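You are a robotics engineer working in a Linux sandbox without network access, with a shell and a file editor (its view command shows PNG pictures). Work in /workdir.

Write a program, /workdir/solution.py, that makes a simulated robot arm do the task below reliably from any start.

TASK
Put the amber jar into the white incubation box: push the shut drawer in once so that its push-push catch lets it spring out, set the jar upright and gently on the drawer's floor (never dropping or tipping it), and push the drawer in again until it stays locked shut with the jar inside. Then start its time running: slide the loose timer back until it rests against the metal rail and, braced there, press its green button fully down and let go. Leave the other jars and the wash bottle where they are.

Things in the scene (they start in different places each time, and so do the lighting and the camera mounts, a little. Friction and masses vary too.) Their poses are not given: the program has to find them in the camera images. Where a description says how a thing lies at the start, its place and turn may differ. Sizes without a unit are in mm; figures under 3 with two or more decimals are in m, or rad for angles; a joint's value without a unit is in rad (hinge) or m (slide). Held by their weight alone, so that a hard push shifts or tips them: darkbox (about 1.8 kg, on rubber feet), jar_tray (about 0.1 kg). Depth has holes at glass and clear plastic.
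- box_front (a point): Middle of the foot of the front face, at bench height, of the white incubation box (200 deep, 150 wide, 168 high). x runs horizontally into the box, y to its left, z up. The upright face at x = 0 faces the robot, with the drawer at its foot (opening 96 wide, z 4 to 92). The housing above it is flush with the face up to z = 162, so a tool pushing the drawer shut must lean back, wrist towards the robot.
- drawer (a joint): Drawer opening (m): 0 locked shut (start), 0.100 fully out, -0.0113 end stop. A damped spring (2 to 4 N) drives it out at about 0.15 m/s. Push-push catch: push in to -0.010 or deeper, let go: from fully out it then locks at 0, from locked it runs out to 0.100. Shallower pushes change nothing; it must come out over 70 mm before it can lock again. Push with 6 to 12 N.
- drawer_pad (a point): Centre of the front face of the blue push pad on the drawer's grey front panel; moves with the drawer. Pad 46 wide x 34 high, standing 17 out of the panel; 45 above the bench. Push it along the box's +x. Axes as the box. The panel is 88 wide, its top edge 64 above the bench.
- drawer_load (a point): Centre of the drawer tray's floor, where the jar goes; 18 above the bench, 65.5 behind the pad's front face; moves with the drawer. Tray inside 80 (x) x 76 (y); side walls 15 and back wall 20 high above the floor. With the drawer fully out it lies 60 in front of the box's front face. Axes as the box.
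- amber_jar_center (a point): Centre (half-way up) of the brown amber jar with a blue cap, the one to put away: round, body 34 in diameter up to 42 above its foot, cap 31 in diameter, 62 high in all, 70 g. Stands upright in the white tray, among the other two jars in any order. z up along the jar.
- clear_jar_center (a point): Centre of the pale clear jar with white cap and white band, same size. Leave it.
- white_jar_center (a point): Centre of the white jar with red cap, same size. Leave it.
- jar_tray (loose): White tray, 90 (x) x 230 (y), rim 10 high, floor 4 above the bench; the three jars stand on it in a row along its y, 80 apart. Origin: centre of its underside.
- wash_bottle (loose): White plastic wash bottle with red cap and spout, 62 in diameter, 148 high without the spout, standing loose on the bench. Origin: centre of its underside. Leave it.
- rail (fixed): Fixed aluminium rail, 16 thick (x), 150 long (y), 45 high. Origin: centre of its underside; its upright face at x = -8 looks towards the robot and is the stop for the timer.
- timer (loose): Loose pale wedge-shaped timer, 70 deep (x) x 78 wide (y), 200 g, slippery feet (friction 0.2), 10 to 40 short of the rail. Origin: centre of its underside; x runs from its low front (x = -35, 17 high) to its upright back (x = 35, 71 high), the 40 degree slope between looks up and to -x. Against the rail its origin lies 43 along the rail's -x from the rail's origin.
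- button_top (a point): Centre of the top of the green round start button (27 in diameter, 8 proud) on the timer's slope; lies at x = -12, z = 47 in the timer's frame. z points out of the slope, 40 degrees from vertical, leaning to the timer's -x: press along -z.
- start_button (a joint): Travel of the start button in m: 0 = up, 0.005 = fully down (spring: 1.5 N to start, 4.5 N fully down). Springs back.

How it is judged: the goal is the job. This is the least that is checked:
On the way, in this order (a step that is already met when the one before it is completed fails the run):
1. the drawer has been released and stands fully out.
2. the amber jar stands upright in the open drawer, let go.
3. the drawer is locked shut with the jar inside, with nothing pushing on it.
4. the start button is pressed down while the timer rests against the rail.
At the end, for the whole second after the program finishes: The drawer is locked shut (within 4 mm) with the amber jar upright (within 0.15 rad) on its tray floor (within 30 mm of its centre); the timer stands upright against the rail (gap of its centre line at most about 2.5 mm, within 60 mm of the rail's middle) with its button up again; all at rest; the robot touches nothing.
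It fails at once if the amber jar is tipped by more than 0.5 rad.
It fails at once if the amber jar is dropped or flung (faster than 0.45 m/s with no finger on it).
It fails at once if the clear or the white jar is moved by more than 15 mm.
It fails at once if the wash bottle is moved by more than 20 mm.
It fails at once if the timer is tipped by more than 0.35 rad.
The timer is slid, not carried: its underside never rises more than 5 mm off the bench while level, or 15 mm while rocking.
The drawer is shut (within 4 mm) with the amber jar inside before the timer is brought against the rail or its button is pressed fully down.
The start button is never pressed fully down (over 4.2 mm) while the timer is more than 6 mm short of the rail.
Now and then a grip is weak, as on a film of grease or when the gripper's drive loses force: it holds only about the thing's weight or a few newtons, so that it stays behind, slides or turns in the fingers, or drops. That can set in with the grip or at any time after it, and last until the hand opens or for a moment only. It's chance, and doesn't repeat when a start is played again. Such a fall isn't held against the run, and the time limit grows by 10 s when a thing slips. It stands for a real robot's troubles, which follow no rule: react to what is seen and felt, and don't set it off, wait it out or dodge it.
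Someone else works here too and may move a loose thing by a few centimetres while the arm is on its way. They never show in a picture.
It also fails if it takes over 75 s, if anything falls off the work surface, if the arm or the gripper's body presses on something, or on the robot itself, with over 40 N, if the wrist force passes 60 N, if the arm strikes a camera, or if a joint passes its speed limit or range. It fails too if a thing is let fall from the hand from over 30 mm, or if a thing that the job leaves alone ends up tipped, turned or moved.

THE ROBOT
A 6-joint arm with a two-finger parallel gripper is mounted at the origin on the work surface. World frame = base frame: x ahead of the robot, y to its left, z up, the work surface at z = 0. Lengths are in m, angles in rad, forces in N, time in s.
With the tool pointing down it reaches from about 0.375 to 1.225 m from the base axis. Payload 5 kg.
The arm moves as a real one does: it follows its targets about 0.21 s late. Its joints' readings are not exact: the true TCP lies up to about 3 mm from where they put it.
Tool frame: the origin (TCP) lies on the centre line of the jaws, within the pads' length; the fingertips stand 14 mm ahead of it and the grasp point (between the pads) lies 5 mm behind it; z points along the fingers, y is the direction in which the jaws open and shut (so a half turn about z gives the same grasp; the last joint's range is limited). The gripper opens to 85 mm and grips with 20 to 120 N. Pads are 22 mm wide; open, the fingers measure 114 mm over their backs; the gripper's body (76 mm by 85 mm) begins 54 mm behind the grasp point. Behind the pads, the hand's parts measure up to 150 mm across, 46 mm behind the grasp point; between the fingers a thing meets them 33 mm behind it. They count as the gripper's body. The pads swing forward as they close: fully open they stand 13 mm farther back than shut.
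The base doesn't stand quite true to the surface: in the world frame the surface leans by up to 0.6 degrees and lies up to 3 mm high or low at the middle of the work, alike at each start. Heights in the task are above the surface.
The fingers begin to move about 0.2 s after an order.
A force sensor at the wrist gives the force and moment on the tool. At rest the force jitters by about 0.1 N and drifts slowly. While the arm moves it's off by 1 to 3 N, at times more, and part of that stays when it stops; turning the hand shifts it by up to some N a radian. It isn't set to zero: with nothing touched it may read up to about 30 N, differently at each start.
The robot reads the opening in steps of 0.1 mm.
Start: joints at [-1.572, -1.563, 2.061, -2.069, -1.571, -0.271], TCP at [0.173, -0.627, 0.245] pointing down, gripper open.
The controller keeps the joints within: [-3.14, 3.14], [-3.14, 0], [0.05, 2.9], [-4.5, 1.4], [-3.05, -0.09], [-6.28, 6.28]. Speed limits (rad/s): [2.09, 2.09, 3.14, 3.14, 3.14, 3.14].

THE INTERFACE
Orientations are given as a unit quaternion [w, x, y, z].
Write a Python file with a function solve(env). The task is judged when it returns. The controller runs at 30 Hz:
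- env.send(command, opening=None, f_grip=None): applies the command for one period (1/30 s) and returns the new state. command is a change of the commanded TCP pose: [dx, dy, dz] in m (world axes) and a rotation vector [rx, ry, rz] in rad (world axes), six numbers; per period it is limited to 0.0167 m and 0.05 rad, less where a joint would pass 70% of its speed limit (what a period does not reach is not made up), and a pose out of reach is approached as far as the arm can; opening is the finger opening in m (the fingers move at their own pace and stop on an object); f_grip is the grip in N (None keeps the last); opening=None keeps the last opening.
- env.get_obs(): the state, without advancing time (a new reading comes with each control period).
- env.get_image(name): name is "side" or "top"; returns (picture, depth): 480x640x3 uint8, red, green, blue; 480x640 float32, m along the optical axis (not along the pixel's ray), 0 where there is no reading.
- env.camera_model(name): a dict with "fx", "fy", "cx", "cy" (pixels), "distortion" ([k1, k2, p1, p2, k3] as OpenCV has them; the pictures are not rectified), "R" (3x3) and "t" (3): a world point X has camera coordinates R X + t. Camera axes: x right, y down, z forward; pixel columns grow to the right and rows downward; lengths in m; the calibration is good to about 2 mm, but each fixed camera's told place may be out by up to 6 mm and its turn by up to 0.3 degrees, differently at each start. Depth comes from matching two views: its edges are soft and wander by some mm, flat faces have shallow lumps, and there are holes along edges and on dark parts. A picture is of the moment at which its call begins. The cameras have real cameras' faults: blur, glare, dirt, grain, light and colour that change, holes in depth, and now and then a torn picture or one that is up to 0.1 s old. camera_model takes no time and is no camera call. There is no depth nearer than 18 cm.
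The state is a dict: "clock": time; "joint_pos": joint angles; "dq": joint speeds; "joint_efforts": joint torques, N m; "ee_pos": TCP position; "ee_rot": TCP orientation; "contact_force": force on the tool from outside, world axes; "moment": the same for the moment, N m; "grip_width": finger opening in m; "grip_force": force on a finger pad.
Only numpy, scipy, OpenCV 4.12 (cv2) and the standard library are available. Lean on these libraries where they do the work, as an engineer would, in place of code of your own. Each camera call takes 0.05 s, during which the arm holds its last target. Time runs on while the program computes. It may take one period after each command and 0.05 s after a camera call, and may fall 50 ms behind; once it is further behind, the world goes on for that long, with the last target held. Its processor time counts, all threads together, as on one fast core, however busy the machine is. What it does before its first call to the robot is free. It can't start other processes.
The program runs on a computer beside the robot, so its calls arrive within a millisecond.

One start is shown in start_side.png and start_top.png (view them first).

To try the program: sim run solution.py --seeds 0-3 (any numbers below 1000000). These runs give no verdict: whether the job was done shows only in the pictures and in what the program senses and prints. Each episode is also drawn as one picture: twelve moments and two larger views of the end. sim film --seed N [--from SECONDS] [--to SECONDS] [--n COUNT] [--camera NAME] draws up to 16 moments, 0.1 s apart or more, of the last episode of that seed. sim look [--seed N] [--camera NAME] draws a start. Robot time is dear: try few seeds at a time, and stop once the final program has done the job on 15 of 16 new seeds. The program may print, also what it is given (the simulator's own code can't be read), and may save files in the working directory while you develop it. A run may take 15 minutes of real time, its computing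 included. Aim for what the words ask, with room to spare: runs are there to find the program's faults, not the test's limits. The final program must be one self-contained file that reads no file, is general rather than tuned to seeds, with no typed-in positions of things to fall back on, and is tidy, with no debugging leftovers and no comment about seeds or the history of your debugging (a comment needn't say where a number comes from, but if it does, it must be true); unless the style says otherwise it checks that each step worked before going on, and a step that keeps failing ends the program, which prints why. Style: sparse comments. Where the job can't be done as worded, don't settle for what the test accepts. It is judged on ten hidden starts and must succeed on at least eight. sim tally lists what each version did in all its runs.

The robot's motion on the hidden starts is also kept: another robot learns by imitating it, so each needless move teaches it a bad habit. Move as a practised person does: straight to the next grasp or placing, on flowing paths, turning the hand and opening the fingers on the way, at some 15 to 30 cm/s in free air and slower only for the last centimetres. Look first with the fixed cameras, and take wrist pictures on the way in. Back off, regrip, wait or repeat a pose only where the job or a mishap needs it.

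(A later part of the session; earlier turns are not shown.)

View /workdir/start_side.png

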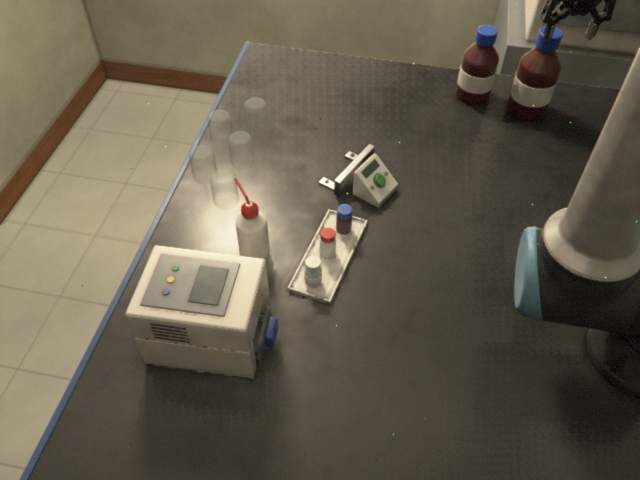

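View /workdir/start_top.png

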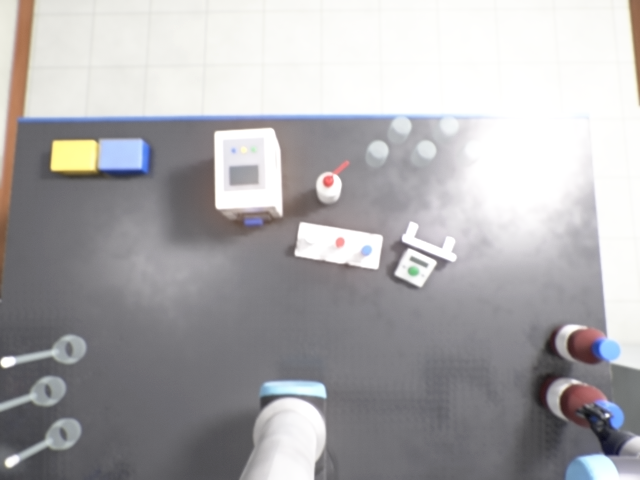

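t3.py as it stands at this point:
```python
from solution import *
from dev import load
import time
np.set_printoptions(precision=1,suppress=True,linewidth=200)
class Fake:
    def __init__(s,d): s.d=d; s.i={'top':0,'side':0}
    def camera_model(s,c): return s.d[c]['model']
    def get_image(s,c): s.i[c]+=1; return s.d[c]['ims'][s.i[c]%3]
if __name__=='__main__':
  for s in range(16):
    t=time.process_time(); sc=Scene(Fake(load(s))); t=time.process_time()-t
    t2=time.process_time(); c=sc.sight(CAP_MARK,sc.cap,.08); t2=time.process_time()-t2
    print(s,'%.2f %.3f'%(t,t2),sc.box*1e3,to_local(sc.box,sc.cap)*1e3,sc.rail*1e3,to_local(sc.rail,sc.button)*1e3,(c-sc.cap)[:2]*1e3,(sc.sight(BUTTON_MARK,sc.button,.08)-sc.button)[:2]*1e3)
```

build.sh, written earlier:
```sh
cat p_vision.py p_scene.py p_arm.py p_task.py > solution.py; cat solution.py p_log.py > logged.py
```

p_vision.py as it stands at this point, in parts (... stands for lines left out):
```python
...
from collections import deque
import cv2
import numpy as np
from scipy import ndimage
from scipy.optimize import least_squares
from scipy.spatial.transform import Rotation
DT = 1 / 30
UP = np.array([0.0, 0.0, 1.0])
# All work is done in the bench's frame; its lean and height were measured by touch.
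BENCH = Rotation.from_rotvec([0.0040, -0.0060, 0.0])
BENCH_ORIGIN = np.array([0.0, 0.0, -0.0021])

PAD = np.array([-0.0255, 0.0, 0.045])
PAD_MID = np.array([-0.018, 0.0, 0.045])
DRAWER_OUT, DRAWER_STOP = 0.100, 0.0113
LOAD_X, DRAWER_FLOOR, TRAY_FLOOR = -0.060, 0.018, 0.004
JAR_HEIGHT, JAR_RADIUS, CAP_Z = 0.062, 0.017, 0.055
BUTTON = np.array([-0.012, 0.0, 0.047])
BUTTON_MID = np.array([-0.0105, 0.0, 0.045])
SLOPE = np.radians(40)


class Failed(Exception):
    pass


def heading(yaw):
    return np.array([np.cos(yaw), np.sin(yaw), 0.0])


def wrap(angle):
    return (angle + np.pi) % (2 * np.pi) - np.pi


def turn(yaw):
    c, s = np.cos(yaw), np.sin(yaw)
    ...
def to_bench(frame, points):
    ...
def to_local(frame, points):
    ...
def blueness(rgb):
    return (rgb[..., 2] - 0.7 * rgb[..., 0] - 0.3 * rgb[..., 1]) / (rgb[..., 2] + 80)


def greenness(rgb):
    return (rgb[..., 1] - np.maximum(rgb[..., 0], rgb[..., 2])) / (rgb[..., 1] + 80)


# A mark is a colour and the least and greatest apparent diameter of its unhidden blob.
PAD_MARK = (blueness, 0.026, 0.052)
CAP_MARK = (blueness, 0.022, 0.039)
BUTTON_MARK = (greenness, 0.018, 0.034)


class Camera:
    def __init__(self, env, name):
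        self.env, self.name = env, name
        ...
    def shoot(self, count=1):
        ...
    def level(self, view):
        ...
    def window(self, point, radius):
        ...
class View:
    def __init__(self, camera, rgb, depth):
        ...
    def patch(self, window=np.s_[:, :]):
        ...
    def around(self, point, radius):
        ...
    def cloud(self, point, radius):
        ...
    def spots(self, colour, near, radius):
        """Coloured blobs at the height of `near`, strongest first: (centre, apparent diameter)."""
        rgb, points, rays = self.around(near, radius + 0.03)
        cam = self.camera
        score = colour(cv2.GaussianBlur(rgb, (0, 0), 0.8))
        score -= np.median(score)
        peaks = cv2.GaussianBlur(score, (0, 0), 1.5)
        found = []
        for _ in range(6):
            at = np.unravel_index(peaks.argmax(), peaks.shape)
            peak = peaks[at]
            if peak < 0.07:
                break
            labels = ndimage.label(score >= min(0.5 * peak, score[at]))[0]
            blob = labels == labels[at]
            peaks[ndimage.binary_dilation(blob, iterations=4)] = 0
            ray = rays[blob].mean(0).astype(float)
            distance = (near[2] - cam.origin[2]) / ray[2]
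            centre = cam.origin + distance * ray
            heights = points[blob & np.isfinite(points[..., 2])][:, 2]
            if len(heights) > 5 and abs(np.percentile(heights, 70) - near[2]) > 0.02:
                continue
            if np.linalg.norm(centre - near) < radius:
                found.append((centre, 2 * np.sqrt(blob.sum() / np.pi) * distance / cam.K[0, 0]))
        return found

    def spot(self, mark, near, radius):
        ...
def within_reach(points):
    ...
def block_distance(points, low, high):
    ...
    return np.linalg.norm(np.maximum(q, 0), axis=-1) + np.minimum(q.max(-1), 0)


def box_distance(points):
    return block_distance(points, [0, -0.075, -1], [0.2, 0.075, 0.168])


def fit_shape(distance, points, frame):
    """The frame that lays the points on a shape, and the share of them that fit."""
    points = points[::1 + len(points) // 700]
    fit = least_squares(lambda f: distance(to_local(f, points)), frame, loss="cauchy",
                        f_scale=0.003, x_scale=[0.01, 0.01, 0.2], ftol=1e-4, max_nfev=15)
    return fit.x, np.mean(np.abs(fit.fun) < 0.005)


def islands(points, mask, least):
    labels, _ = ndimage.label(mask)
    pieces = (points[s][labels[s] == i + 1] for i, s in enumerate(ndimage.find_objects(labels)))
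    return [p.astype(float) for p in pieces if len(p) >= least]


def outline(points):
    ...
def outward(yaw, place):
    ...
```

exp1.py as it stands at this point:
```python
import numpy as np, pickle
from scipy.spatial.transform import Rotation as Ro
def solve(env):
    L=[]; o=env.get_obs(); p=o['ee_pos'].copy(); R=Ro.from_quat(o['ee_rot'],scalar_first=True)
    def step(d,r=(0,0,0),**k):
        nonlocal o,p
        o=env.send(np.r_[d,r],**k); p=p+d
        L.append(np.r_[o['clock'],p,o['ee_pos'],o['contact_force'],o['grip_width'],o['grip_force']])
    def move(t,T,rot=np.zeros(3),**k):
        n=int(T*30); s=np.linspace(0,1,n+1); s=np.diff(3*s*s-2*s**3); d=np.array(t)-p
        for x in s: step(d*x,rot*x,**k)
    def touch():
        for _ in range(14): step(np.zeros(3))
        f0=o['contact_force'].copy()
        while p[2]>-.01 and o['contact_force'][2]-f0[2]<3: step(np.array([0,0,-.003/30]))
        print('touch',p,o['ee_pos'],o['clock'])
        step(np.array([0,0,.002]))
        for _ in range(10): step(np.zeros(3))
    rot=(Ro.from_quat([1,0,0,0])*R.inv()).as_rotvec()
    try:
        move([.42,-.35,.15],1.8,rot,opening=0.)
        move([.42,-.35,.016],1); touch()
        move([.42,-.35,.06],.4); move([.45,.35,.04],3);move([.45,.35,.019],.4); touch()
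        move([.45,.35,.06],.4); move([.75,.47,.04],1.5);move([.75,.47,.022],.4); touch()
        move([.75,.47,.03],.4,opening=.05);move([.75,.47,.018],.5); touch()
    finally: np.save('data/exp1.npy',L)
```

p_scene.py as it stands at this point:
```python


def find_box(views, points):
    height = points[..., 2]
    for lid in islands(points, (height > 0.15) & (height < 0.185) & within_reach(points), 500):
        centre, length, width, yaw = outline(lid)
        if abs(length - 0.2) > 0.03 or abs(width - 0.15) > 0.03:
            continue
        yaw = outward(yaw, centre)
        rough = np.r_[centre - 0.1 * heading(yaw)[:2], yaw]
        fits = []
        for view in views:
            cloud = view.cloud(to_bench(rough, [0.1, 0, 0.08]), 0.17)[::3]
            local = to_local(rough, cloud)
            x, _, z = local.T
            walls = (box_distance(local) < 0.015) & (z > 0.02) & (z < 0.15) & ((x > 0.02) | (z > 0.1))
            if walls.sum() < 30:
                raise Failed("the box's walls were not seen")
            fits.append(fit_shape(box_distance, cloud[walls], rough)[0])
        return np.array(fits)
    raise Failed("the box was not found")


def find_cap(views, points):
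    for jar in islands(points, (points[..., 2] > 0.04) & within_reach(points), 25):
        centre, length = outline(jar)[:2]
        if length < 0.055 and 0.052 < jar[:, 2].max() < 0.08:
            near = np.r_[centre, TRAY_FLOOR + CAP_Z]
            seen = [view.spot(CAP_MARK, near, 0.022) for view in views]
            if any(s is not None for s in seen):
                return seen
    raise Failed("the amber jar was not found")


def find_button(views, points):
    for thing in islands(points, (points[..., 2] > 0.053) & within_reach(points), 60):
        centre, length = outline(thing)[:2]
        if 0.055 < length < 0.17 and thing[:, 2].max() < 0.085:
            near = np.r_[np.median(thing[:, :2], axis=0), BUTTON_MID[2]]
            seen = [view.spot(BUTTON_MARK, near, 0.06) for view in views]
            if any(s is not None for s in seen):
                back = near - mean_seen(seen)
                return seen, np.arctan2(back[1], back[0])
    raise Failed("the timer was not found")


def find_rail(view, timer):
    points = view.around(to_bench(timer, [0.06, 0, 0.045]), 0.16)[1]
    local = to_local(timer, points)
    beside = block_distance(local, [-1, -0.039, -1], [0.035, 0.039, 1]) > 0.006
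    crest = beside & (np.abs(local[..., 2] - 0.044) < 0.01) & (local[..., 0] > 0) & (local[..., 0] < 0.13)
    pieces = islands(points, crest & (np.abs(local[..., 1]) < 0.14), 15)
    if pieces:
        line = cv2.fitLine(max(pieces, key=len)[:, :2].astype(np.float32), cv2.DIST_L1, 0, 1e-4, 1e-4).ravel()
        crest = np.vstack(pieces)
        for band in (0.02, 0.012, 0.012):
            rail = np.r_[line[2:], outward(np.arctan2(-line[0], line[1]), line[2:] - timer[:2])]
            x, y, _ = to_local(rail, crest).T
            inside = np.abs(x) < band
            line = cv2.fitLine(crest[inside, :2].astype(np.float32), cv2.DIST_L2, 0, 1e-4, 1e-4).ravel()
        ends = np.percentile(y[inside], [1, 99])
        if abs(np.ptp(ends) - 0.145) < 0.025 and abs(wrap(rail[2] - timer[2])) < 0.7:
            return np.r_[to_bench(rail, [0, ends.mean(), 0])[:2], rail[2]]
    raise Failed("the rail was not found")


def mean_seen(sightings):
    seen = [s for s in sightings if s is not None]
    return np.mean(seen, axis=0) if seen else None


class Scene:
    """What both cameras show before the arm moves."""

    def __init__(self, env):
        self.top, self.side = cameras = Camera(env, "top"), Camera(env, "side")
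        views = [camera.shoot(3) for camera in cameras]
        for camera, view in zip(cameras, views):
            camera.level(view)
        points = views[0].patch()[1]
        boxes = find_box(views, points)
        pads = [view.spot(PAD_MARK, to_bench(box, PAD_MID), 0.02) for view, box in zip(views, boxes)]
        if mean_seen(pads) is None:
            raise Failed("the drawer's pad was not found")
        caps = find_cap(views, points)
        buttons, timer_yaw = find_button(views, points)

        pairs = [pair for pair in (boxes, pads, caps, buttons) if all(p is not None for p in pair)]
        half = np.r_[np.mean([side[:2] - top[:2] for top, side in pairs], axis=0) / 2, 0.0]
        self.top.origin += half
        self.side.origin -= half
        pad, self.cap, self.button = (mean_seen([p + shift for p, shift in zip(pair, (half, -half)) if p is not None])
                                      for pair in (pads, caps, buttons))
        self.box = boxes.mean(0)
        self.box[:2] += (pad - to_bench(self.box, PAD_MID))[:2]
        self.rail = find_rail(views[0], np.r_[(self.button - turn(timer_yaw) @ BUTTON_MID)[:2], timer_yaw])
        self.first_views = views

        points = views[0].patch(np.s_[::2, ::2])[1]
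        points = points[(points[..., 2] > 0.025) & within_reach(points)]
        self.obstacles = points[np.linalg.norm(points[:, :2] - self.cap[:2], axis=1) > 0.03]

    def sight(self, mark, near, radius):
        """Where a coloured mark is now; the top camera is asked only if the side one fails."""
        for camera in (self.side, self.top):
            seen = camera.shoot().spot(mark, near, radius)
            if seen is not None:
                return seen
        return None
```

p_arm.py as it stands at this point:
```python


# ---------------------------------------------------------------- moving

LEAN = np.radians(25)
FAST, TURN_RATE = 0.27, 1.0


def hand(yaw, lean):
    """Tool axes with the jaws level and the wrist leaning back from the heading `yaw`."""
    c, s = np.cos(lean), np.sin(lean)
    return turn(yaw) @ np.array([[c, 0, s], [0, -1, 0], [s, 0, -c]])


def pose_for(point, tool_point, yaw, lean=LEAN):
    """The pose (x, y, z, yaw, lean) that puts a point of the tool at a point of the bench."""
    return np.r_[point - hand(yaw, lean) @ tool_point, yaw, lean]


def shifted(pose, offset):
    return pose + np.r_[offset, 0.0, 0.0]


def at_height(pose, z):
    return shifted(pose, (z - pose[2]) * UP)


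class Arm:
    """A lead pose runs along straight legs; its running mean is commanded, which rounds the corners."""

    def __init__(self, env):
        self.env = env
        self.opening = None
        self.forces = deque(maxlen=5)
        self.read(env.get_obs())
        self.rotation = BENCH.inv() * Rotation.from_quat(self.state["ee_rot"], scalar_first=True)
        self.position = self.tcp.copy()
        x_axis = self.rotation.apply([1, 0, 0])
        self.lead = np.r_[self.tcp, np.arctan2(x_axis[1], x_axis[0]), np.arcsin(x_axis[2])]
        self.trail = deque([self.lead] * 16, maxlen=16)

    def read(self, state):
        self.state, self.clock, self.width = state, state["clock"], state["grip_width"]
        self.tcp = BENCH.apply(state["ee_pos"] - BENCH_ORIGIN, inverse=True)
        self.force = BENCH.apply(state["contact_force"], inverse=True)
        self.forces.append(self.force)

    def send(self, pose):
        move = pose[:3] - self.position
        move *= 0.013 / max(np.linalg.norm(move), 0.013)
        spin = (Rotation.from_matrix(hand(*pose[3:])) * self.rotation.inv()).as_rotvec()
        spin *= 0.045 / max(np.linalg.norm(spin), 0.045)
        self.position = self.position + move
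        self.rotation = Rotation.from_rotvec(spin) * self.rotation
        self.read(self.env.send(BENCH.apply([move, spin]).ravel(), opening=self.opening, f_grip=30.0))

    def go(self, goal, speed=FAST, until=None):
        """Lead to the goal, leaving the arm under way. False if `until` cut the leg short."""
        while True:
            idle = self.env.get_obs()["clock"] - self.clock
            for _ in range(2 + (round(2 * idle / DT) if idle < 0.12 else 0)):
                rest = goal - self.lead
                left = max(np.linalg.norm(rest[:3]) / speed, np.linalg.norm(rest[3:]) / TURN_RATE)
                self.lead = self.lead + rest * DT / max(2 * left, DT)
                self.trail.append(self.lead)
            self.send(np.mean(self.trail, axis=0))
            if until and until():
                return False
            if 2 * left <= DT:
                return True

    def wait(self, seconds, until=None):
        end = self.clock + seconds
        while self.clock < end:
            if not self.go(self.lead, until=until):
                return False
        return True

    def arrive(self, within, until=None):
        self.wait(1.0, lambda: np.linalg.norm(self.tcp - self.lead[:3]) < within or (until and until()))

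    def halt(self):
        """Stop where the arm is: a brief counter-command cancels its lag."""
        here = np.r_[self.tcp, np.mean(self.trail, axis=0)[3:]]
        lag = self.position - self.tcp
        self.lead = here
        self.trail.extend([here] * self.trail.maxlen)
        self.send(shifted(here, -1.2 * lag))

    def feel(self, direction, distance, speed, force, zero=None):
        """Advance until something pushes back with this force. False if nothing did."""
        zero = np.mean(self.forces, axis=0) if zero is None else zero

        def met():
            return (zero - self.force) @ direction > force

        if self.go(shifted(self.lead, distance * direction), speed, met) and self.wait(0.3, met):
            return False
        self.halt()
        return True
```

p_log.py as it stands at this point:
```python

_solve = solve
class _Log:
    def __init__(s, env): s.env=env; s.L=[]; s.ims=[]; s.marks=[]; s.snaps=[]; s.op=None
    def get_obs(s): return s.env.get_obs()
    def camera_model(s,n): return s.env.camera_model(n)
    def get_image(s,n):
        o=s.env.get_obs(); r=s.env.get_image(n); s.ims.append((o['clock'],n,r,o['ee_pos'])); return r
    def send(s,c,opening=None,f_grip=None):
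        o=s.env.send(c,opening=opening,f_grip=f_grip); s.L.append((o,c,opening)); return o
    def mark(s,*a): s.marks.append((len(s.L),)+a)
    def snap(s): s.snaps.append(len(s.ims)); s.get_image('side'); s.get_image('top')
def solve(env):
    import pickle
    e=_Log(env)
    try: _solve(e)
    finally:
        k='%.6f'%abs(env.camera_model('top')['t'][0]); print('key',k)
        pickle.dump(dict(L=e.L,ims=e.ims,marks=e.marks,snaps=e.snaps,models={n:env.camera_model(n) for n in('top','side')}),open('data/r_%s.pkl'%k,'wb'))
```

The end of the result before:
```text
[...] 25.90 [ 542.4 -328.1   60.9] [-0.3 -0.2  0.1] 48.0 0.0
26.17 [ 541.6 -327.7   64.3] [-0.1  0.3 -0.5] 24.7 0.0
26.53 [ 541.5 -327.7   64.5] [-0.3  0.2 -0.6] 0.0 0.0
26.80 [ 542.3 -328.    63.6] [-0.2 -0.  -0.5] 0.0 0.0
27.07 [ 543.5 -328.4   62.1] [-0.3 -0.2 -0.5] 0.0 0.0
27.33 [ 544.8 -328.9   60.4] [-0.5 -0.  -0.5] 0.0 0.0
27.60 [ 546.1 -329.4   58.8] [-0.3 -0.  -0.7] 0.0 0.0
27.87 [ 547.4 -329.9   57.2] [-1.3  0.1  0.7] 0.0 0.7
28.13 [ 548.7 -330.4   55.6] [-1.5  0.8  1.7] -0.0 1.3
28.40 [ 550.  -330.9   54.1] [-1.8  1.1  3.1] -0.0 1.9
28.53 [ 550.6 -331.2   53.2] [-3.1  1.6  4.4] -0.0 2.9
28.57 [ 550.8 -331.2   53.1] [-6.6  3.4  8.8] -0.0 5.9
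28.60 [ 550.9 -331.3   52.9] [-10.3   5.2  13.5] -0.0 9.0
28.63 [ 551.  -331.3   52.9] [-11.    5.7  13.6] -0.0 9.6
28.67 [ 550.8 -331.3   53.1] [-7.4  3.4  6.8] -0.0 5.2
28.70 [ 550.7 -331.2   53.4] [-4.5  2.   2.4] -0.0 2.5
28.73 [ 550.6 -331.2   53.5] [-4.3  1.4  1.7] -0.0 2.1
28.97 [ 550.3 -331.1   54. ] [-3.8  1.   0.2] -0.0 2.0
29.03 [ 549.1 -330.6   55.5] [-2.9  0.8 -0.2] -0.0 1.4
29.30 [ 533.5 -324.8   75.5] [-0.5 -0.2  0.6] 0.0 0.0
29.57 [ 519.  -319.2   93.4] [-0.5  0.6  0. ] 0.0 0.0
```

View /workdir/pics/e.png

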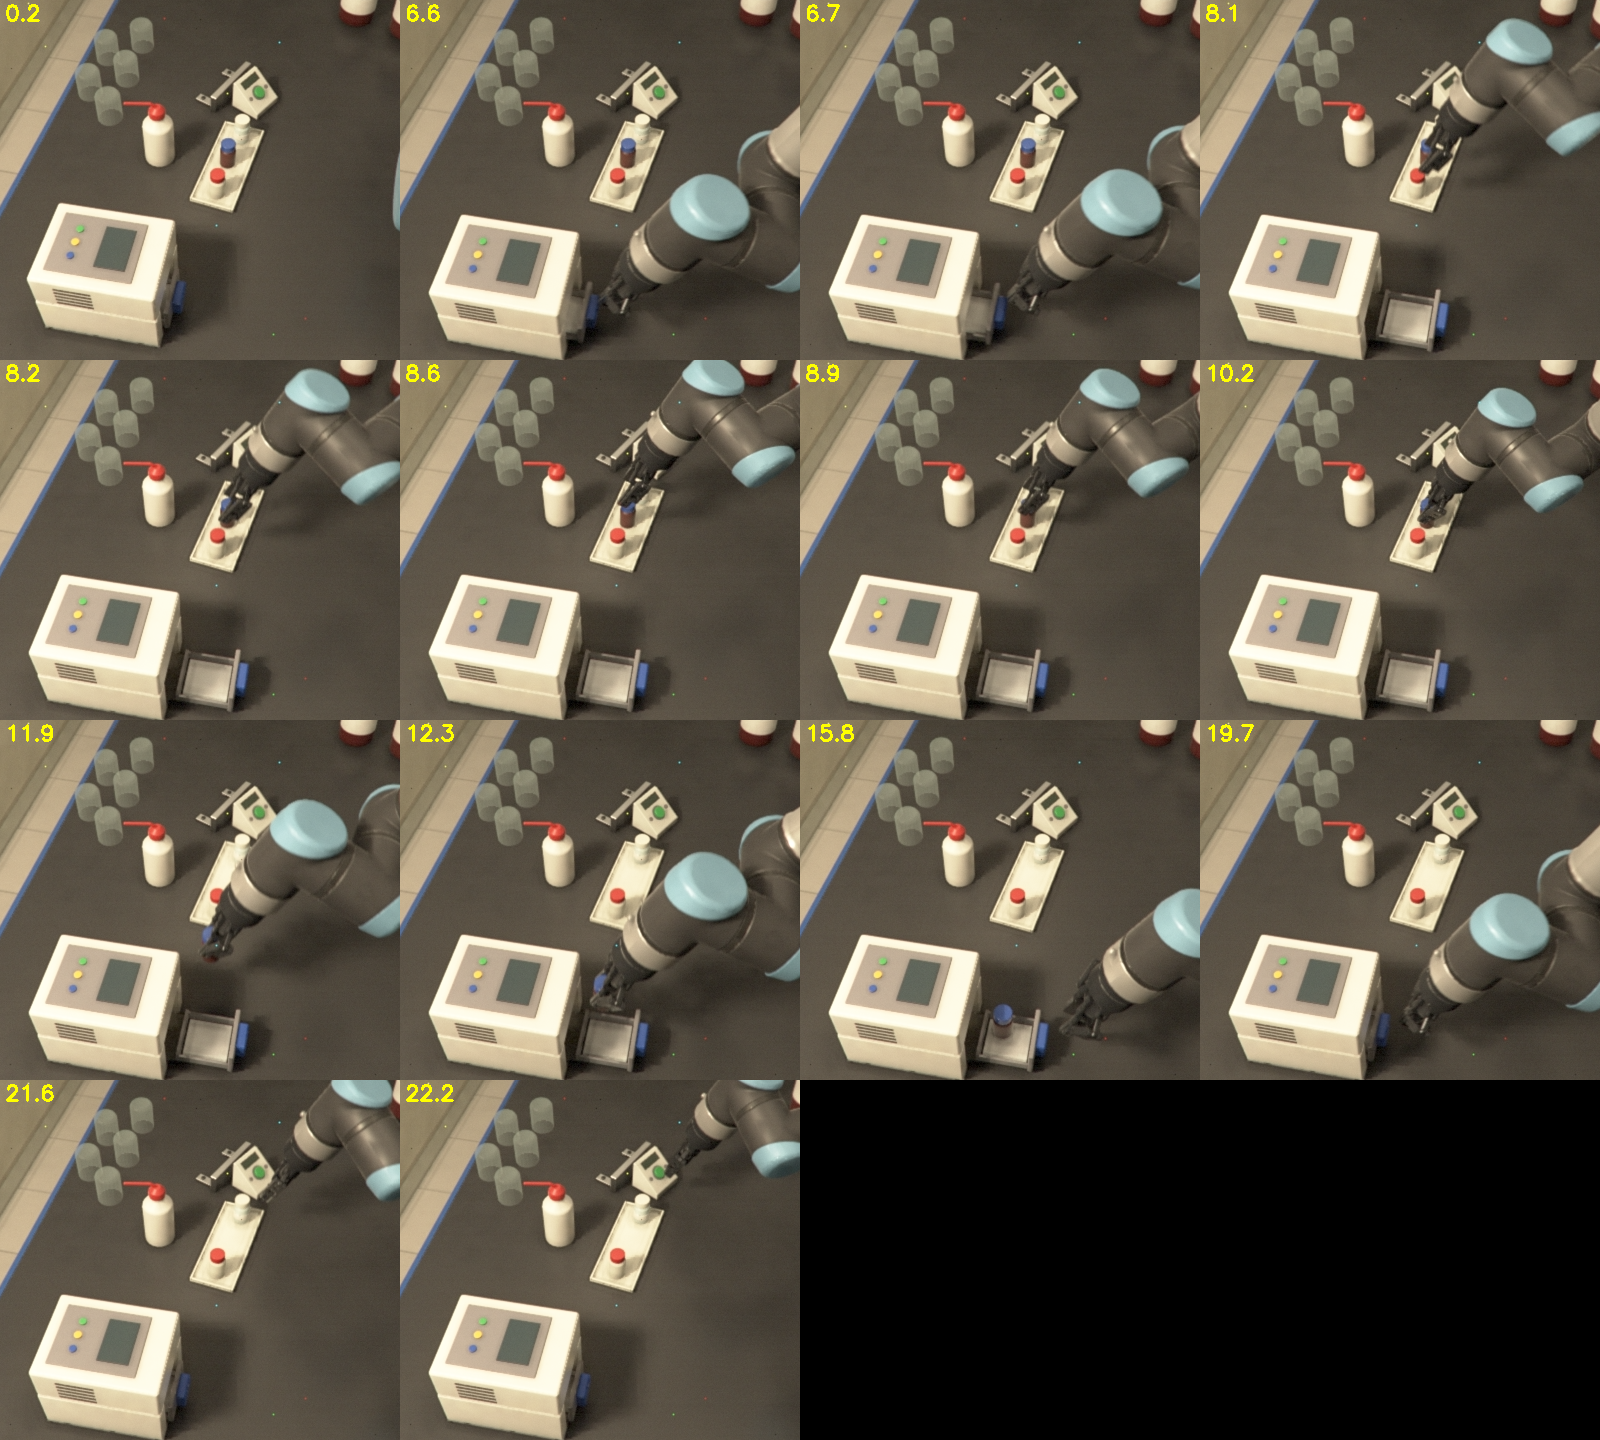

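```bash
cd /workdir; python3 - <<'E'
s=open('p_vision.py').read()
s=s.replace("JAR_HEIGHT, JAR_RADIUS, CAP_Z = 0.062, 0.017, 0.055","JAR_RADIUS, CAP_Z = 0.017, 0.055")
s=s.replace("LOAD_X, DRAWER_FLOOR, TRAY_FLOOR = -0.060, 0.018, 0.004","LOAD = np.array([-0.060, 0.0, 0.018])\nTRAY_FLOOR = 0.004")
s=s.replace("SLOPE = np.radians(40)\n","BUTTON_AXIS = np.array([np.sin(np.radians(40)), 0.0, -np.cos(np.radians(40))])\nTIMER_SLOPE = np.array([-0.0124, 0.0, 0.036])\nTIMER_BRACED = -0.043\n")
s=s.replace('''

# A mark is''','''

def redness(rgb):
    return (rgb[..., 0] - rgb[..., 1]) / (rgb[..., 0] + 40)


# A mark is''')
s=s.replace('''def wrap(angle):''','''def apart(a, b):
    """Distance as seen from above."""
    return np.linalg.norm(a[..., :2] - b[..., :2], axis=-1)


def wrap(angle):''')
a=s.index('def fit_shape');b=s.index('def islands')
s=s[:a]+'''def fit_box(view, frame):
    cloud = view.cloud(to_bench(frame, [0.1, 0, 0.08]), 0.17)[::5]
    for _ in range(2):
        local = to_local(frame, cloud)
        x, _, z = local.T
        walls = cloud[(box_distance(local) < 0.015) & (z > 0.02) & (z < 0.15) & ((x > 0.02) | (z > 0.1))]
        if len(walls) > 30:
            frame = least_squares(lambda f: box_distance(to_local(f, walls)), frame, loss="cauchy",
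                                  f_scale=0.003, x_scale=[0.01, 0.01, 0.2], ftol=1e-4, max_nfev=12).x
    return frame


'''+s[b:]
s=s.replace("for _ in range(6):","for _ in range(10):")
open('p_vision.py','w').write(s)

s=open('p_scene.py').read()
a=s.index('        fits = []');b=s.index('    raise Failed("the box was not found")')
s=s[:a]+"        return np.array([fit_box(view, rough) for view in views])\n"+s[b:]
a=s.index('def find_cap');b=s.index('def find_button')
s=s[:a]+'''def find_jars(views, points):
    """Each camera's sighting of the blue cap, and the frame of the row of jars."""
    jars = []
    for thing in islands(points, (points[..., 2] > 0.04) & within_reach(points), 25):
        centre, length = outline(thing)[:2]
        if length < 0.055 and 0.052 < thing[:, 2].max() < 0.08:
            jars.append(np.r_[centre, TRAY_FLOOR + CAP_Z])
    for jar in jars:
        seen = [view.spot(CAP_MARK, jar, 0.022) for view in views]
        if mean_seen(seen) is not None:
            centre, _, _, along = outline(np.array([other for other in jars if apart(other, jar) < 0.19]))
            return seen, np.r_[centre, along - np.pi / 2]
    raise Failed("the amber jar was not found")


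'''+s[b:]
s=s.replace("        centre, length = outline(thing)[:2]\n        if 0.055 < length < 0.17 and","        if 0.055 < outline(thing)[1] < 0.17 and")
s=s.replace("if any(s is not None for s in seen):","if mean_seen(seen) is not None:")
s=s.replace("caps = find_cap(views, points)","caps, self.tray = find_jars(views, points)")
s=s.replace("        self.first_views = views\n","")
s=s.replace('"""What both cameras show before the arm moves."""','"""Where things are, first found with both cameras, which are brought to agree."""')
a=s.index('        self.obstacles =')
s=s[:a]+'''        self.clutter = points[(apart(points, self.cap) > 0.03) & (box_distance(to_local(self.box, points)) > 0.04)]

    def obstacles(self):
        """Points on everything but the amber jar, with the drawer out."""
        def walls(corners, low, high):
            ring = np.vstack([np.linspace(a, b, 16) for a, b in zip(corners, corners[1:])])
            return np.vstack([np.c_[ring, np.full(len(ring), z)] for z in np.arange(high, low, -0.012)])

        housing = walls([(0.2, -0.075), (0, -0.075), (0, 0.075), (0.2, 0.075)], 0.0, 0.165)
        drawer = walls([(0, -0.04), (-0.1, -0.04), (-0.1, 0.04), (0, 0.04)], 0.01, 0.033)
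        panel = walls([(-0.1, -0.044), (-0.125, -0.023), (-0.125, 0.023), (-0.1, 0.044), (-0.1, -0.044)], 0.02, 0.064)
        return np.vstack([self.clutter, to_bench(self.box, np.vstack([housing, drawer, panel]))])

    def floor_under(self, point):
        if np.all(np.abs(to_local(self.box, point) - LOAD)[:2] < 0.04):
            return LOAD[2]
        return TRAY_FLOOR if np.all(np.abs(to_local(self.tray, point)[:2]) < [0.045, 0.115]) else 0.0
'''
open('p_scene.py','w').write(s)

s=open('p_arm.py').read()
s=s.replace('''def pose_for(''','''def hand_distance(points, tcp, axes, opening):
    """Least distance from the points to a block model of fingers, linkage, body and wrist."""
    local = (points - tcp) @ axes
    finger, link = opening / 2 + 0.0145, opening / 2 + 0.028
    blocks = [([-0.011, -finger, -0.025], [0.011, finger, 0.012]),
              ([-0.018, -link, -0.05], [0.018, link, -0.025]),
              ([-0.02, -0.073, -0.11], [0.02, 0.073, -0.05]),
              ([-0.043, -0.043, -0.16], [0.043, 0.043, -0.059]),
              ([-0.05, -0.05, -0.22], [0.05, 0.05, -0.16]),
              ([-0.18, -0.06, -0.34], [0.055, 0.06, -0.22])]
    return min(block_distance(local, low, high).min(initial=1.0) for low, high in blocks)


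def wrist_is_free(pose):
    """Whether the wrist keeps well away from the robot's own shoulder."""
    return np.linalg.norm((pose[:3] - 0.275 * hand(*pose[3:])[:, 2])[:2]) > 0.32


def pose_for(''')
s=s.replace("deque(maxlen=5)","deque(maxlen=9)")
s=s.replace('''        self.rotation = BENCH.inv() * Rotation.from_quat(self.state["ee_rot"], scalar_first=True)
        self.position = self.tcp.copy()
        x_axis = self.rotation.apply([1, 0, 0])
''','''        self.position, self.rotation = self.tcp, Rotation.from_matrix(self.axes)
        x_axis = self.axes[:, 0]
''')
a=s.index('    def read(');b=s.index('    def send(')
s=s[:a]+'''    def read(self, state):
        self.clock, self.width, self.pad_force = state["clock"], state["grip_width"], state["grip_force"]
        self.tcp = BENCH.apply(state["ee_pos"] - BENCH_ORIGIN, inverse=True)
        self.axes = (BENCH.inv() * Rotation.from_quat(state["ee_rot"], scalar_first=True)).as_matrix()
        self.forces.append(BENCH.apply(state["contact_force"], inverse=True))

'''+s[b:]
s=s.replace("f_grip=30.0","f_grip=GRIP").replace("FAST, TURN_RATE = 0.27, 1.0","FAST, CREEP, TURN_RATE = 0.27, 0.004, 1.0\nGRIP = 25.0")
a=s.index('    def arrive(')
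s=s[:a]+'''    def arrive(self, within):
        self.wait(1.0, lambda: np.linalg.norm(self.tcp - self.lead[:3]) < within)

    def open_to(self, opening):
        self.opening = opening
        self.wait(1.0, lambda: abs(self.width - opening) < 0.012)

    def halt(self):
        """Stop where the arm is: a brief counter-command cancels its lag."""
        self.lead = np.r_[self.tcp, np.mean(self.trail, axis=0)[3:]]
        self.trail.extend([self.lead] * self.trail.maxlen)
        self.send(shifted(self.lead, 1.2 * (self.tcp - self.position)))

    def resistance(self, direction):
        """The rise of the opposing force over the last moments, which leaves out the sensor's drift."""
        return (np.mean(list(self.forces)[:4], axis=0) - self.forces[-1]) @ direction

    def feel(self, direction, legs):
        """Run (goal, speed, force) legs and stop on meeting that resistance. False if none came."""
        for goal, speed, force in legs:
            if not self.go(goal, speed, lambda: self.resistance(direction) > force):
                break
        else:
            if self.wait(0.3, lambda: self.resistance(direction) > force):
                return False
        self.halt()
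        return True

    def push_home(self, direction, reach, speed, stroke):
        """Touch a sprung part and push it to its stop. Returns how far it gave, 0 without a stop."""
        start = self.lead
        if self.go(shifted(start, reach * direction), speed,
                   lambda: self.pad_force > 0.3 or self.resistance(direction) > 4.0):
            return 0.0
        touched = self.tcp
        stop = shifted(start, ((touched - start[:3]) @ direction + stroke) * direction)
        if not self.feel(direction, [(shifted(stop, -0.002 * direction), speed, 9.0),
                                     (shifted(stop, -0.0008 * direction), CREEP, 9.0),
                                     (shifted(stop, 0.004 * direction), CREEP, 2.5)]):
            return 0.0
        return (self.tcp - touched) @ direction

    def hides(self, point, camera):
        sight_line = point + np.linspace(0, 0.4, 40)[:, None] * (camera.origin - point)
        return hand_distance(sight_line, self.tcp, self.axes, self.width) < 0.02
'''
open('p_arm.py','w').write(s)
E
cat > p_task.py <<'E'


# ---------------------------------------------------------------- the job

# Points of the tool: between the pads, and the fingertips' leading edge when shut and when spread.
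GRASP_POINT = np.array([0.0, 0.0, -0.006])
SHUT_EDGE = np.array([0.011, 0.0, 0.014])
SPREAD_EDGE = np.array([0.011, 0.0, 0.011])
SPREAD, JAR_OPENING, RELEASE_OPENING = 0.048, 0.060, 0.052
GRASP_HEIGHT, TRAVEL_HEIGHT = 0.044, 0.118


class Job:
    """Each step returns None if it worked, or else what went wrong."""

    def __init__(self, env):
        self.env = env
        self.arm = Arm(env)
        self.scene = None
        self.drawer = 0.0
        self.box_moved = False
        self.stop_x = None
        self.grasp = self.foot = self.upright_lean = None
        self.jar_lost = self.jar_between_fingers = False
        self.timer = None
        self.next_look = 0.0

    def run(self):
        for step in (self.survey, self.release_drawer, self.load_jar, self.shut_drawer, self.start_timer):
            for _ in range(4):
                trouble = step()
                if trouble is None:
                    break
                print(f"{self.arm.clock:.1f} s: {trouble}")
            else:
                raise Failed(f"{step.__name__} keeps failing: {trouble}")

    def survey(self):
        try:
            self.scene = Scene(self.env)
        except Failed as trouble:
            self.arm.wait(0.5)
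            return str(trouble)

    def sight(self, mark, near, radius):
        """Where a mark is now, and the view that showed it."""
        for camera in (self.scene.side, self.scene.top):
            if not self.arm.hides(near, camera):
                view = camera.shoot()
                seen = view.spot(mark, near, radius)
                if seen is not None and not self.arm.hides(seen, camera):
                    return seen, view
        return None, None

    def shows(self, mark, place, within):
        def there():
            return self.sight(mark, place, within)[0] is not None

        return there() or not self.arm.wait(1.0, there)

    def travel(self, goal, watch, speed=FAST, until=None):
        """Go to goal(), which `watch` keeps up to date over the last stretch."""
        arm = self.arm

        def stopped():
            return until is not None and until()

        def look_due():
            return arm.clock >= self.next_look and apart(arm.tcp, goal()) < 0.25

        while not np.allclose(arm.lead, goal()) and not stopped():
            arm.go(self.round_box(goal()), speed, lambda: stopped() or look_due())
            if look_due():
                watch()
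                self.next_look = arm.clock + 0.2

    def round_box(self, goal):
        """The goal, or a point off the box's corner if the straight way would brush it."""
        box, lead = self.scene.box, self.arm.lead
        start, end = to_local(box, [lead[:3], goal[:3]])
        inner, outer = sorted([start, end], key=lambda p: abs(p[1]))
        if abs(inner[1]) > 0.075 or abs(outer[1]) < 0.09:
            return goal
        y = np.clip(outer[1], -0.17, 0.17)
        share = (y - start[1]) / (end[1] - start[1])
        corner = np.r_[to_bench(box, [-0.055, y, goal[2]]), (lead + share * (goal - lead))[3:]]
        return corner if start[0] + share * (end[0] - start[0]) > -0.04 else goal

    def watch_box(self):
        scene = self.scene
        pad = PAD_MID - [self.drawer, 0, 0]
        expected = to_bench(scene.box, pad)
        seen, view = self.sight(PAD_MARK, expected, 0.055)
        if seen is not None and apart(seen, expected) > (0.002 if self.box_moved else 0.007):
            box = fit_box(view, scene.box + np.r_[(seen - expected)[:2], 0.0])
            scene.box = box + np.r_[(seen - to_bench(box, pad))[:2], 0.0]
            self.box_moved = True

    def watch_jar(self):
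        if self.upright_lean == LEAN:
            seen, _ = self.sight(CAP_MARK, self.scene.cap, 0.07)
            if seen is not None and apart(seen, self.scene.cap) > 0.003 and not self.is_pad(seen):
                self.scene.cap = seen
                self.plan_grasp()

    def watch_timer(self):
        seen, _ = self.sight(BUTTON_MARK, self.scene.button, 0.09)
        if seen is not None and apart(seen, self.scene.button) > 0.003:
            self.scene.button = seen

    def is_pad(self, point):
        return apart(point, to_bench(self.scene.box, PAD_MID - [self.drawer, 0, 0])) < 0.027

    def at_pad(self, x, rise=0.0):
        box = self.scene.box
        return pose_for(to_bench(box, [x, 0, PAD[2] + rise]), SHUT_EDGE, box[2])

    def leave_pad(self):
        self.arm.go(self.at_pad(PAD[0] - 0.02), 0.2)
        self.arm.go(self.at_pad(PAD[0] - 0.06, 0.062))

    def release_drawer(self):
        arm, scene = self.arm, self.scene
        arm.opening = 0.0
        self.travel(lambda: self.at_pad(PAD[0] - 0.065, 0.06), self.watch_box)
        self.travel(lambda: self.at_pad(PAD[0] - 0.028), self.watch_box, 0.18)
        arm.go(self.at_pad(PAD[0] - 0.01), 0.06)
        travel = arm.push_home(heading(scene.box[2]), 0.03, 0.02, DRAWER_STOP)
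        self.stop_x = to_local(scene.box, arm.tcp + arm.axes @ SHUT_EDGE)[0]
        self.plan_grasp()
        self.leave_pad()
        if travel > 0.008:
            arm.opening = JAR_OPENING
            self.travel(self.above_jar, self.watch_jar)
        else:
            self.stop_x, self.box_moved = PAD[0] + DRAWER_STOP, True
        if not self.shows(PAD_MARK, to_bench(scene.box, PAD_MID - [DRAWER_OUT, 0, 0]), 0.015):
            return "the drawer did not spring out"
        self.drawer = DRAWER_OUT

    def plan_grasp(self, axis=None):
        """Choose a grasp with room round it; `axis` (foot to cap) is given if the jar lies."""
        scene = self.scene
        if axis is None:
            foot, righting = scene.cap - CAP_Z * UP, 0.0
            turns = sorted(np.arange(-7, 8) * 0.2, key=abs)
            grasps = [pose_for(foot + GRASP_HEIGHT * UP, GRASP_POINT, scene.box[2] + t) for t in turns]
        else:
            foot, righting = scene.cap - CAP_Z * axis, np.pi / 2
            lowest_corner = SHUT_EDGE * [-1, 0, 1]
            grasps = [pose_for(foot + 0.031 * axis - 0.0115 * UP, lowest_corner, np.arctan2(axis[1], axis[0]), -lean)
                      for lean in np.radians([45, 55, 40])]
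        obstacles = scene.obstacles()
        obstacles = obstacles[apart(obstacles, scene.cap) < (0.13 if axis is None else 0.25)]
        best, most = None, 0.0
        for grasp in filter(wrist_is_free, grasps):
            axes = hand(*grasp[3:])
            room = min(hand_distance(obstacles, grasp[:3] + rise * UP, axes, JAR_OPENING) for rise in (0.0, 0.04))
            if room > most:
                best, most = grasp, room
            if room > 0.012:
                break
        if best is None:
            raise Failed("there is no room to grasp the amber jar")
        self.grasp, self.upright_lean = best, best[4] + righting
        self.foot = (foot - best[:3]) @ hand(*best[3:])

    def above_jar(self):
        return at_height(self.grasp, max(TRAVEL_HEIGHT, self.grasp[2] + 0.075))

    def find_lost_jar(self):
        arm, scene = self.arm, self.scene
        near = arm.tcp
        arm.opening = JAR_OPENING
        above = at_height(arm.lead, 0.24)
        arm.go(above)
        for camera, aside in ((scene.side, 0.03), (scene.top, 0.25)):
            arm.go(shifted(above, [0, -aside, 0]))
            arm.arrive(0.02)
            before, misses = None, 0
            for _ in range(20):
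                found = self.spot_jar(camera.shoot(2), near)
                if found and before and apart(found[0], before[0]) < 0.002:
                    scene.cap = found[0]
                    return self.plan_grasp(found[1])
                before, misses = found, misses + (found is None)
                if misses > 3:
                    break
                arm.wait(0.15)
        raise Failed("the amber jar was lost and is not to be seen at rest")

    def spot_jar(self, view, near):
        """The cap's centre and, if the jar lies, its axis."""
        for floor in (LOAD[2], TRAY_FLOOR, 0.0):
            for height in (CAP_Z, JAR_RADIUS):
                for cap, size in view.spots(blueness, np.r_[near[:2], floor + height], 0.25):
                    if not 0.013 < size < 0.04 or self.is_pad(cap) or self.scene.floor_under(cap) < floor:
                        continue
                    if height == CAP_Z:
                        return cap, None
                    body = view.spot((redness, 0.015, 0.055), cap, 0.055)
                    if body is not None and apart(body, cap) > 0.015:
                        return cap, (cap - body) / apart(cap, body)
        return None

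    def grip_jar(self):
        arm = self.arm
        arm.opening = JAR_OPENING
        if not self.jar_between_fingers:
            self.travel(self.above_jar, self.watch_jar)
        if arm.feel(-UP, [(shifted(self.grasp, 0.012 * UP), 0.12, 8.0), (self.grasp, 0.06, 8.0)]):
            return False
        arm.opening = 0.0
        arm.wait(0.9, lambda: arm.pad_force > 0.7 * GRIP or arm.width < 0.02)
        return 0.027 < arm.width < 0.038

    def lower_jar(self, place, slack):
        """Feel for the floor, which the jar may meet up to `slack` early, and let go."""
        arm = self.arm
        legs = [(slack, 0.12, 6.0), (0.003, 0.025, 3.0), (-0.007, 0.006, 1.5)]
        arm.feel(-UP, [(shifted(place, rise * UP), speed, force) for rise, speed, force in legs
                       if place[2] + rise < arm.lead[2]])
        arm.open_to(RELEASE_OPENING)

    def load_jar(self):
        arm, scene = self.arm, self.scene
        if self.jar_lost:
            self.find_lost_jar()
            if self.upright_lean == LEAN and apart(scene.cap, to_bench(scene.box, LOAD)) < 0.02:
                return None
        gripped = self.grip_jar()
        self.jar_lost, self.jar_between_fingers = True, False
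        if not gripped:
            arm.open_to(JAR_OPENING)
            return "the fingers missed the jar"

        def place():
            return pose_for(to_bench(scene.box, LOAD), self.foot, scene.box[2], self.upright_lean)

        def on_cap():
            return arm.width < 0.0314

        def gone():
            return arm.width < 0.02

        def stays_behind():
            return (on_cap() or arm.pad_force < 0.4 * GRIP) and apart(arm.tcp, self.grasp) < 0.004

        def slipped():
            return gone() or stays_behind()

        height = self.carrying_height(place())
        if not slipped():
            arm.go(at_height(self.grasp, height), 0.18, slipped)
        self.travel(lambda: at_height(place(), height), self.watch_box, until=slipped)
        if slipped():
            arm.halt()
            arm.wait(0.2)
            if gone():
                return "the jar slipped out of the fingers"
            self.lower_jar(self.grasp, 0.045)
            self.jar_lost, self.jar_between_fingers = False, True
            return "the grip on the jar was weak"

        self.lower_jar(place(), 0.045 if on_cap() else 0.022)
        arm.go(shifted(place(), 0.055 * UP - 0.02 * heading(scene.box[2])), 0.18)
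        arm.go(self.before_open_drawer(0.055), 0.2)
        arm.opening = 0.0
        arm.go(self.before_open_drawer(), 0.15)
        if not self.shows(CAP_MARK, to_bench(scene.box, LOAD + CAP_Z * UP), 0.024):
            return "the jar does not stand in the drawer"

    def carrying_height(self, place):
        """Tool height at which the jar's foot clears all that stands near its way."""
        points = self.scene.obstacles()
        way = np.linspace(self.grasp[:2], place[:2], 20)
        below = points[(apart(points[:, None], way).min(1) < 0.045) & (points[:, 2] < 0.08), 2]
        return below.max(initial=0.038) + 0.03 + place[2] - LOAD[2]

    def before_open_drawer(self, rise=0.0):
        return self.at_pad(PAD[0] - DRAWER_OUT - 0.024, rise)

    def shut_drawer(self):
        arm, scene = self.arm, self.scene
        arm.opening = 0.0
        if apart(arm.lead, self.before_open_drawer()) > 0.001:
            self.travel(lambda: self.before_open_drawer(0.06), self.watch_box)
        self.watch_box()
        self.travel(self.before_open_drawer, self.watch_box, 0.15)
        margin = 0.007 if self.box_moved else 0.002
        arm.feel(heading(scene.box[2]), [(self.at_pad(PAD[0] - DRAWER_OUT + 0.005), 0.06, 12.0),
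                                         (self.at_pad(self.stop_x - margin - 0.008), 0.12, 12.0),
                                         (self.at_pad(self.stop_x - margin), 0.03, 5.0),
                                         (self.at_pad(self.stop_x + 0.01), CREEP, 2.5)])
        self.leave_pad()
        arm.opening = SPREAD
        self.travel(self.above_timer, self.watch_timer)
        if not self.shows(PAD_MARK, to_bench(scene.box, PAD_MID), 0.015):
            return "the drawer did not lock"

    def at_timer(self, x):
        """Spread fingertips either side of the button, square to the rail, x beyond first touch."""
        yaw = self.scene.rail[2]
        return pose_for(self.scene.button + turn(yaw) @ (TIMER_SLOPE - BUTTON_MID + [x, 0, 0]), SPREAD_EDGE, yaw)

    def above_timer(self):
        return at_height(self.at_timer(-0.035), TRAVEL_HEIGHT)

    def brace_timer(self):
        """Slide the timer to the rail; returns its frame there, or None."""
        arm, rail = self.arm, self.scene.rail
        arm.opening = SPREAD
        self.travel(self.above_timer, self.watch_timer)
        self.travel(lambda: self.at_timer(-0.02), self.watch_timer, 0.16)
        y = np.clip(to_local(rail, self.scene.button)[1], -0.045, 0.045)
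        timer = np.r_[to_bench(rail, [TIMER_BRACED, y, 0])[:2], rail[2]]
        ahead = heading(rail[2])
        end = pose_for(to_bench(timer, TIMER_SLOPE), SPREAD_EDGE, rail[2])
        met = arm.feel(ahead, [(shifted(end, -0.009 * ahead), 0.05, 6.0), (shifted(end, 0.015 * ahead), 0.008, 2.5)])
        return timer if met and apart(arm.tcp, end) < 0.01 else None

    def start_timer(self):
        arm = self.arm
        timer = self.brace_timer()
        inward = turn(self.scene.rail[2]) @ BUTTON_AXIS
        if timer is None:
            arm.go(shifted(arm.lead, -0.04 * inward), 0.15)
            return "the timer did not come to the rail"
        # The leaning fingertips meet the button with their edge, so aim that a little up the slope.
        button = pose_for(to_bench(timer, BUTTON + [0.003, 0, 0.0025]), SHUT_EDGE, timer[2])
        arm.go(shifted(button, -0.008 * inward), 0.1)
        arm.arrive(0.012)
        arm.open_to(0.0)
        travel = arm.push_home(inward, 0.022, 0.009, 0.005)
        arm.go(shifted(button, -0.07 * inward), 0.18)
        arm.arrive(0.001)
        if travel < 0.0043:
            return "the button did not go fully down"
        if not self.shows(BUTTON_MARK, to_bench(timer, BUTTON_MID), 0.012):
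            return "the timer is not seen against the rail"


def solve(env):
    job = Job(env)
    try:
        job.run()
    except Failed as reason:
        job.arm.wait(0.6)
        print(f"Stopped: {reason}")
    else:
        print("The jar is locked in the box and the timer is started.")
E
sed -i '/^        self.timer = None$/d' p_task.py
cat > p_log.py <<'E'

_solve = solve
class _Log:
    def __init__(s, env): s.env=env; s.L=[]; s.ims=[]
    def get_obs(s): return s.env.get_obs()
    def camera_model(s,n): return s.env.camera_model(n)
    def get_image(s,n):
        o=s.env.get_obs(); r=s.env.get_image(n); s.ims.append((o['clock'],n,r,o['ee_pos'])); return r
    def send(s,c,opening=None,f_grip=None):
        o=s.env.send(c,opening=opening,f_grip=f_grip); s.L.append((o,c,opening)); return o
EV=[]
def _spy(cls,name,fmt):
    f=getattr(cls,name)
    def g(self,*a,**k):
        r=f(self,*a,**k); arm=getattr(self,'arm',self); EV.append((arm.clock,name,fmt(self,r,*a))); return r
    setattr(cls,name,g)
mm=lambda v:(np.asarray(v)*1e3).round(1).tolist()
_spy(Arm,'feel',lambda s,r,d,legs:(r,'rel last goal',mm((s.tcp-legs[-1][0][:3])@d),'F',round(s.resistance(d),1)))
_spy(Arm,'push_home',lambda s,r,*a:mm(r))
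_spy(Job,'sight',lambda s,r,m,near,rad:({id(PAD_MARK):'pad',id(CAP_MARK):'cap',id(BUTTON_MARK):'btn'}[id(m)],rad,None if r[0] is None else (r[1].camera.name,mm((r[0]-near)[:2])),'dist',round(np.linalg.norm(s.arm.tcp-near)*1e3)))
_spy(Job,'plan_grasp',lambda s,r,*a:(mm(s.grasp),mm(s.scene.box),'stop',mm(s.stop_x-PAD[0]-DRAWER_STOP)))
_spy(Job,'spot_jar',lambda s,r,*a:r)
_spy(Job,'carrying_height',lambda s,r,*a:mm(r))
def solve(env):
    import pickle
    EV.clear(); e=_Log(env)
    try: _solve(e)
    finally:
        k='%.6f'%abs(env.camera_model('top')['t'][0]); print('key',k)
        ims=[(t,n,cv2.imencode('.jpg',r[0],[1,97])[1],cv2.imencode('.png',(r[1]*2000).astype(np.uint16))[1],p) for t,n,r,p in e.ims[:110]]
        pickle.dump(dict(L=e.L,ims=ims,ev=EV,models={n:env.camera_model(n) for n in('top','side')}),open('data/r_%s.pkl'%k,'wb'))
E
cat > ev.py <<'E'
import sys,pickle
for s in sys.argv[1:]:
    print('--',s)
    for t,n,x in pickle.load(open(f'data/run{s}.pkl','rb'))['ev']: print('%.2f'%t,n,str(x).replace('np.float64','').replace("'",''))
E
sh build.sh; cat > t4.py <<'E'
from t3 import *
for s in range(16):
    d=load(s); env=Fake(d); env.get_obs=lambda:d['obs']
    j=Job(env); print(j.survey(),end=' '); t=time.process_time(); j.plan_grasp(); t=time.process_time()-t
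    t2=time.process_time();h=j.carrying_height(pose_for(to_bench(j.scene.box, LOAD), j.foot, j.scene.box[2]));t2=time.process_time()-t2
    print(s,j.scene.box*1e3,j.grasp*1e3,'%.3f %.3f'%(t,t2),'room %.3f h %.3f'%(hand_distance(j.scene.obstacles(),j.grasp[:3],hand(*j.grasp[3:]),.06),h))
E
python3 t4.py
```

```text
None 0 [ 629.3  163.5 -122.7] [ 659.6 -172.5   42.6   77.3  436.3] 0.001 0.002 room 0.016 h 0.138
None 1 [645.3 178.2 129. ] [ 555.3 -159.1   42.6 -271.   436.3] 0.001 0.002 room 0.014 h 0.139
None 2 [ 636.2  138.9 -103.2] [633.1  -7.9  42.6 696.8 436.3] 0.004 0.002 room 0.012 h 0.138
None 3 [611.  210.   44.3] [ 578.2 -140.    42.6 -355.7  436.3] 0.002 0.002 room 0.014 h 0.134
None 4 [ 680.2  199.6 -105. ] [ 587.3  -60.2   42.6 -105.   436.3] 0.001 0.002 room 0.019 h 0.133
None 5 [650.7 156.5 -43.4] [497.  -78.7  42.6 -43.4 436.3] 0.001 0.002 room 0.016 h 0.134
None 6 [639.7 214.4 -31.9] [648.8 -21.9  42.6 -31.9 436.3] 0.001 0.002 room 0.022 h 0.138
None 7 [658.8 239.4 -45.3] [ 603.4 -121.2   42.6 -645.3  436.3] 0.002 0.002 room 0.014 h 0.137
None 8 [661.2 188.5  87. ] [ 534.   -58.4   42.6 -713.   436.3] 0.002 0.002 room 0.014 h 0.139
None 9 [653.8 177.7  80.6] [ 549.7 -182.6   42.6   80.6  436.3] 0.001 0.002 room 0.013 h 0.136
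None 10 [670.7 130.6 -75.2] [ 590.3  -80.6   42.6 -475.2  436.3] 0.001 0.002 room 0.017 h 0.135
None 11 [ 602.6  159.1 -104.1] [ 581.1 -186.9   42.6 -104.1  436.3] 0.001 0.002 room 0.021 h 0.138
None 12 [615.6 281.7 -67.7] [525.9 -98.2  42.6 732.3 436.3] 0.002 0.002 room 0.013 h 0.137
None 13 [643.1 237.2 -43.3] [496.3  61.   42.6 -43.3 436.3] 0.001 0.002 room 0.015 h 0.133
None 14 [663.4 166.7 122.3] [618.2 -66.4  42.6 -77.7 436.3] 0.001 0.002 room 0.014 h 0.135
None 15 [ 662.8  172.1 -114.8] [ 556.7 -118.4   42.6   85.2  436.3] 0.001 0.002 room 0.015 h 0.133
```

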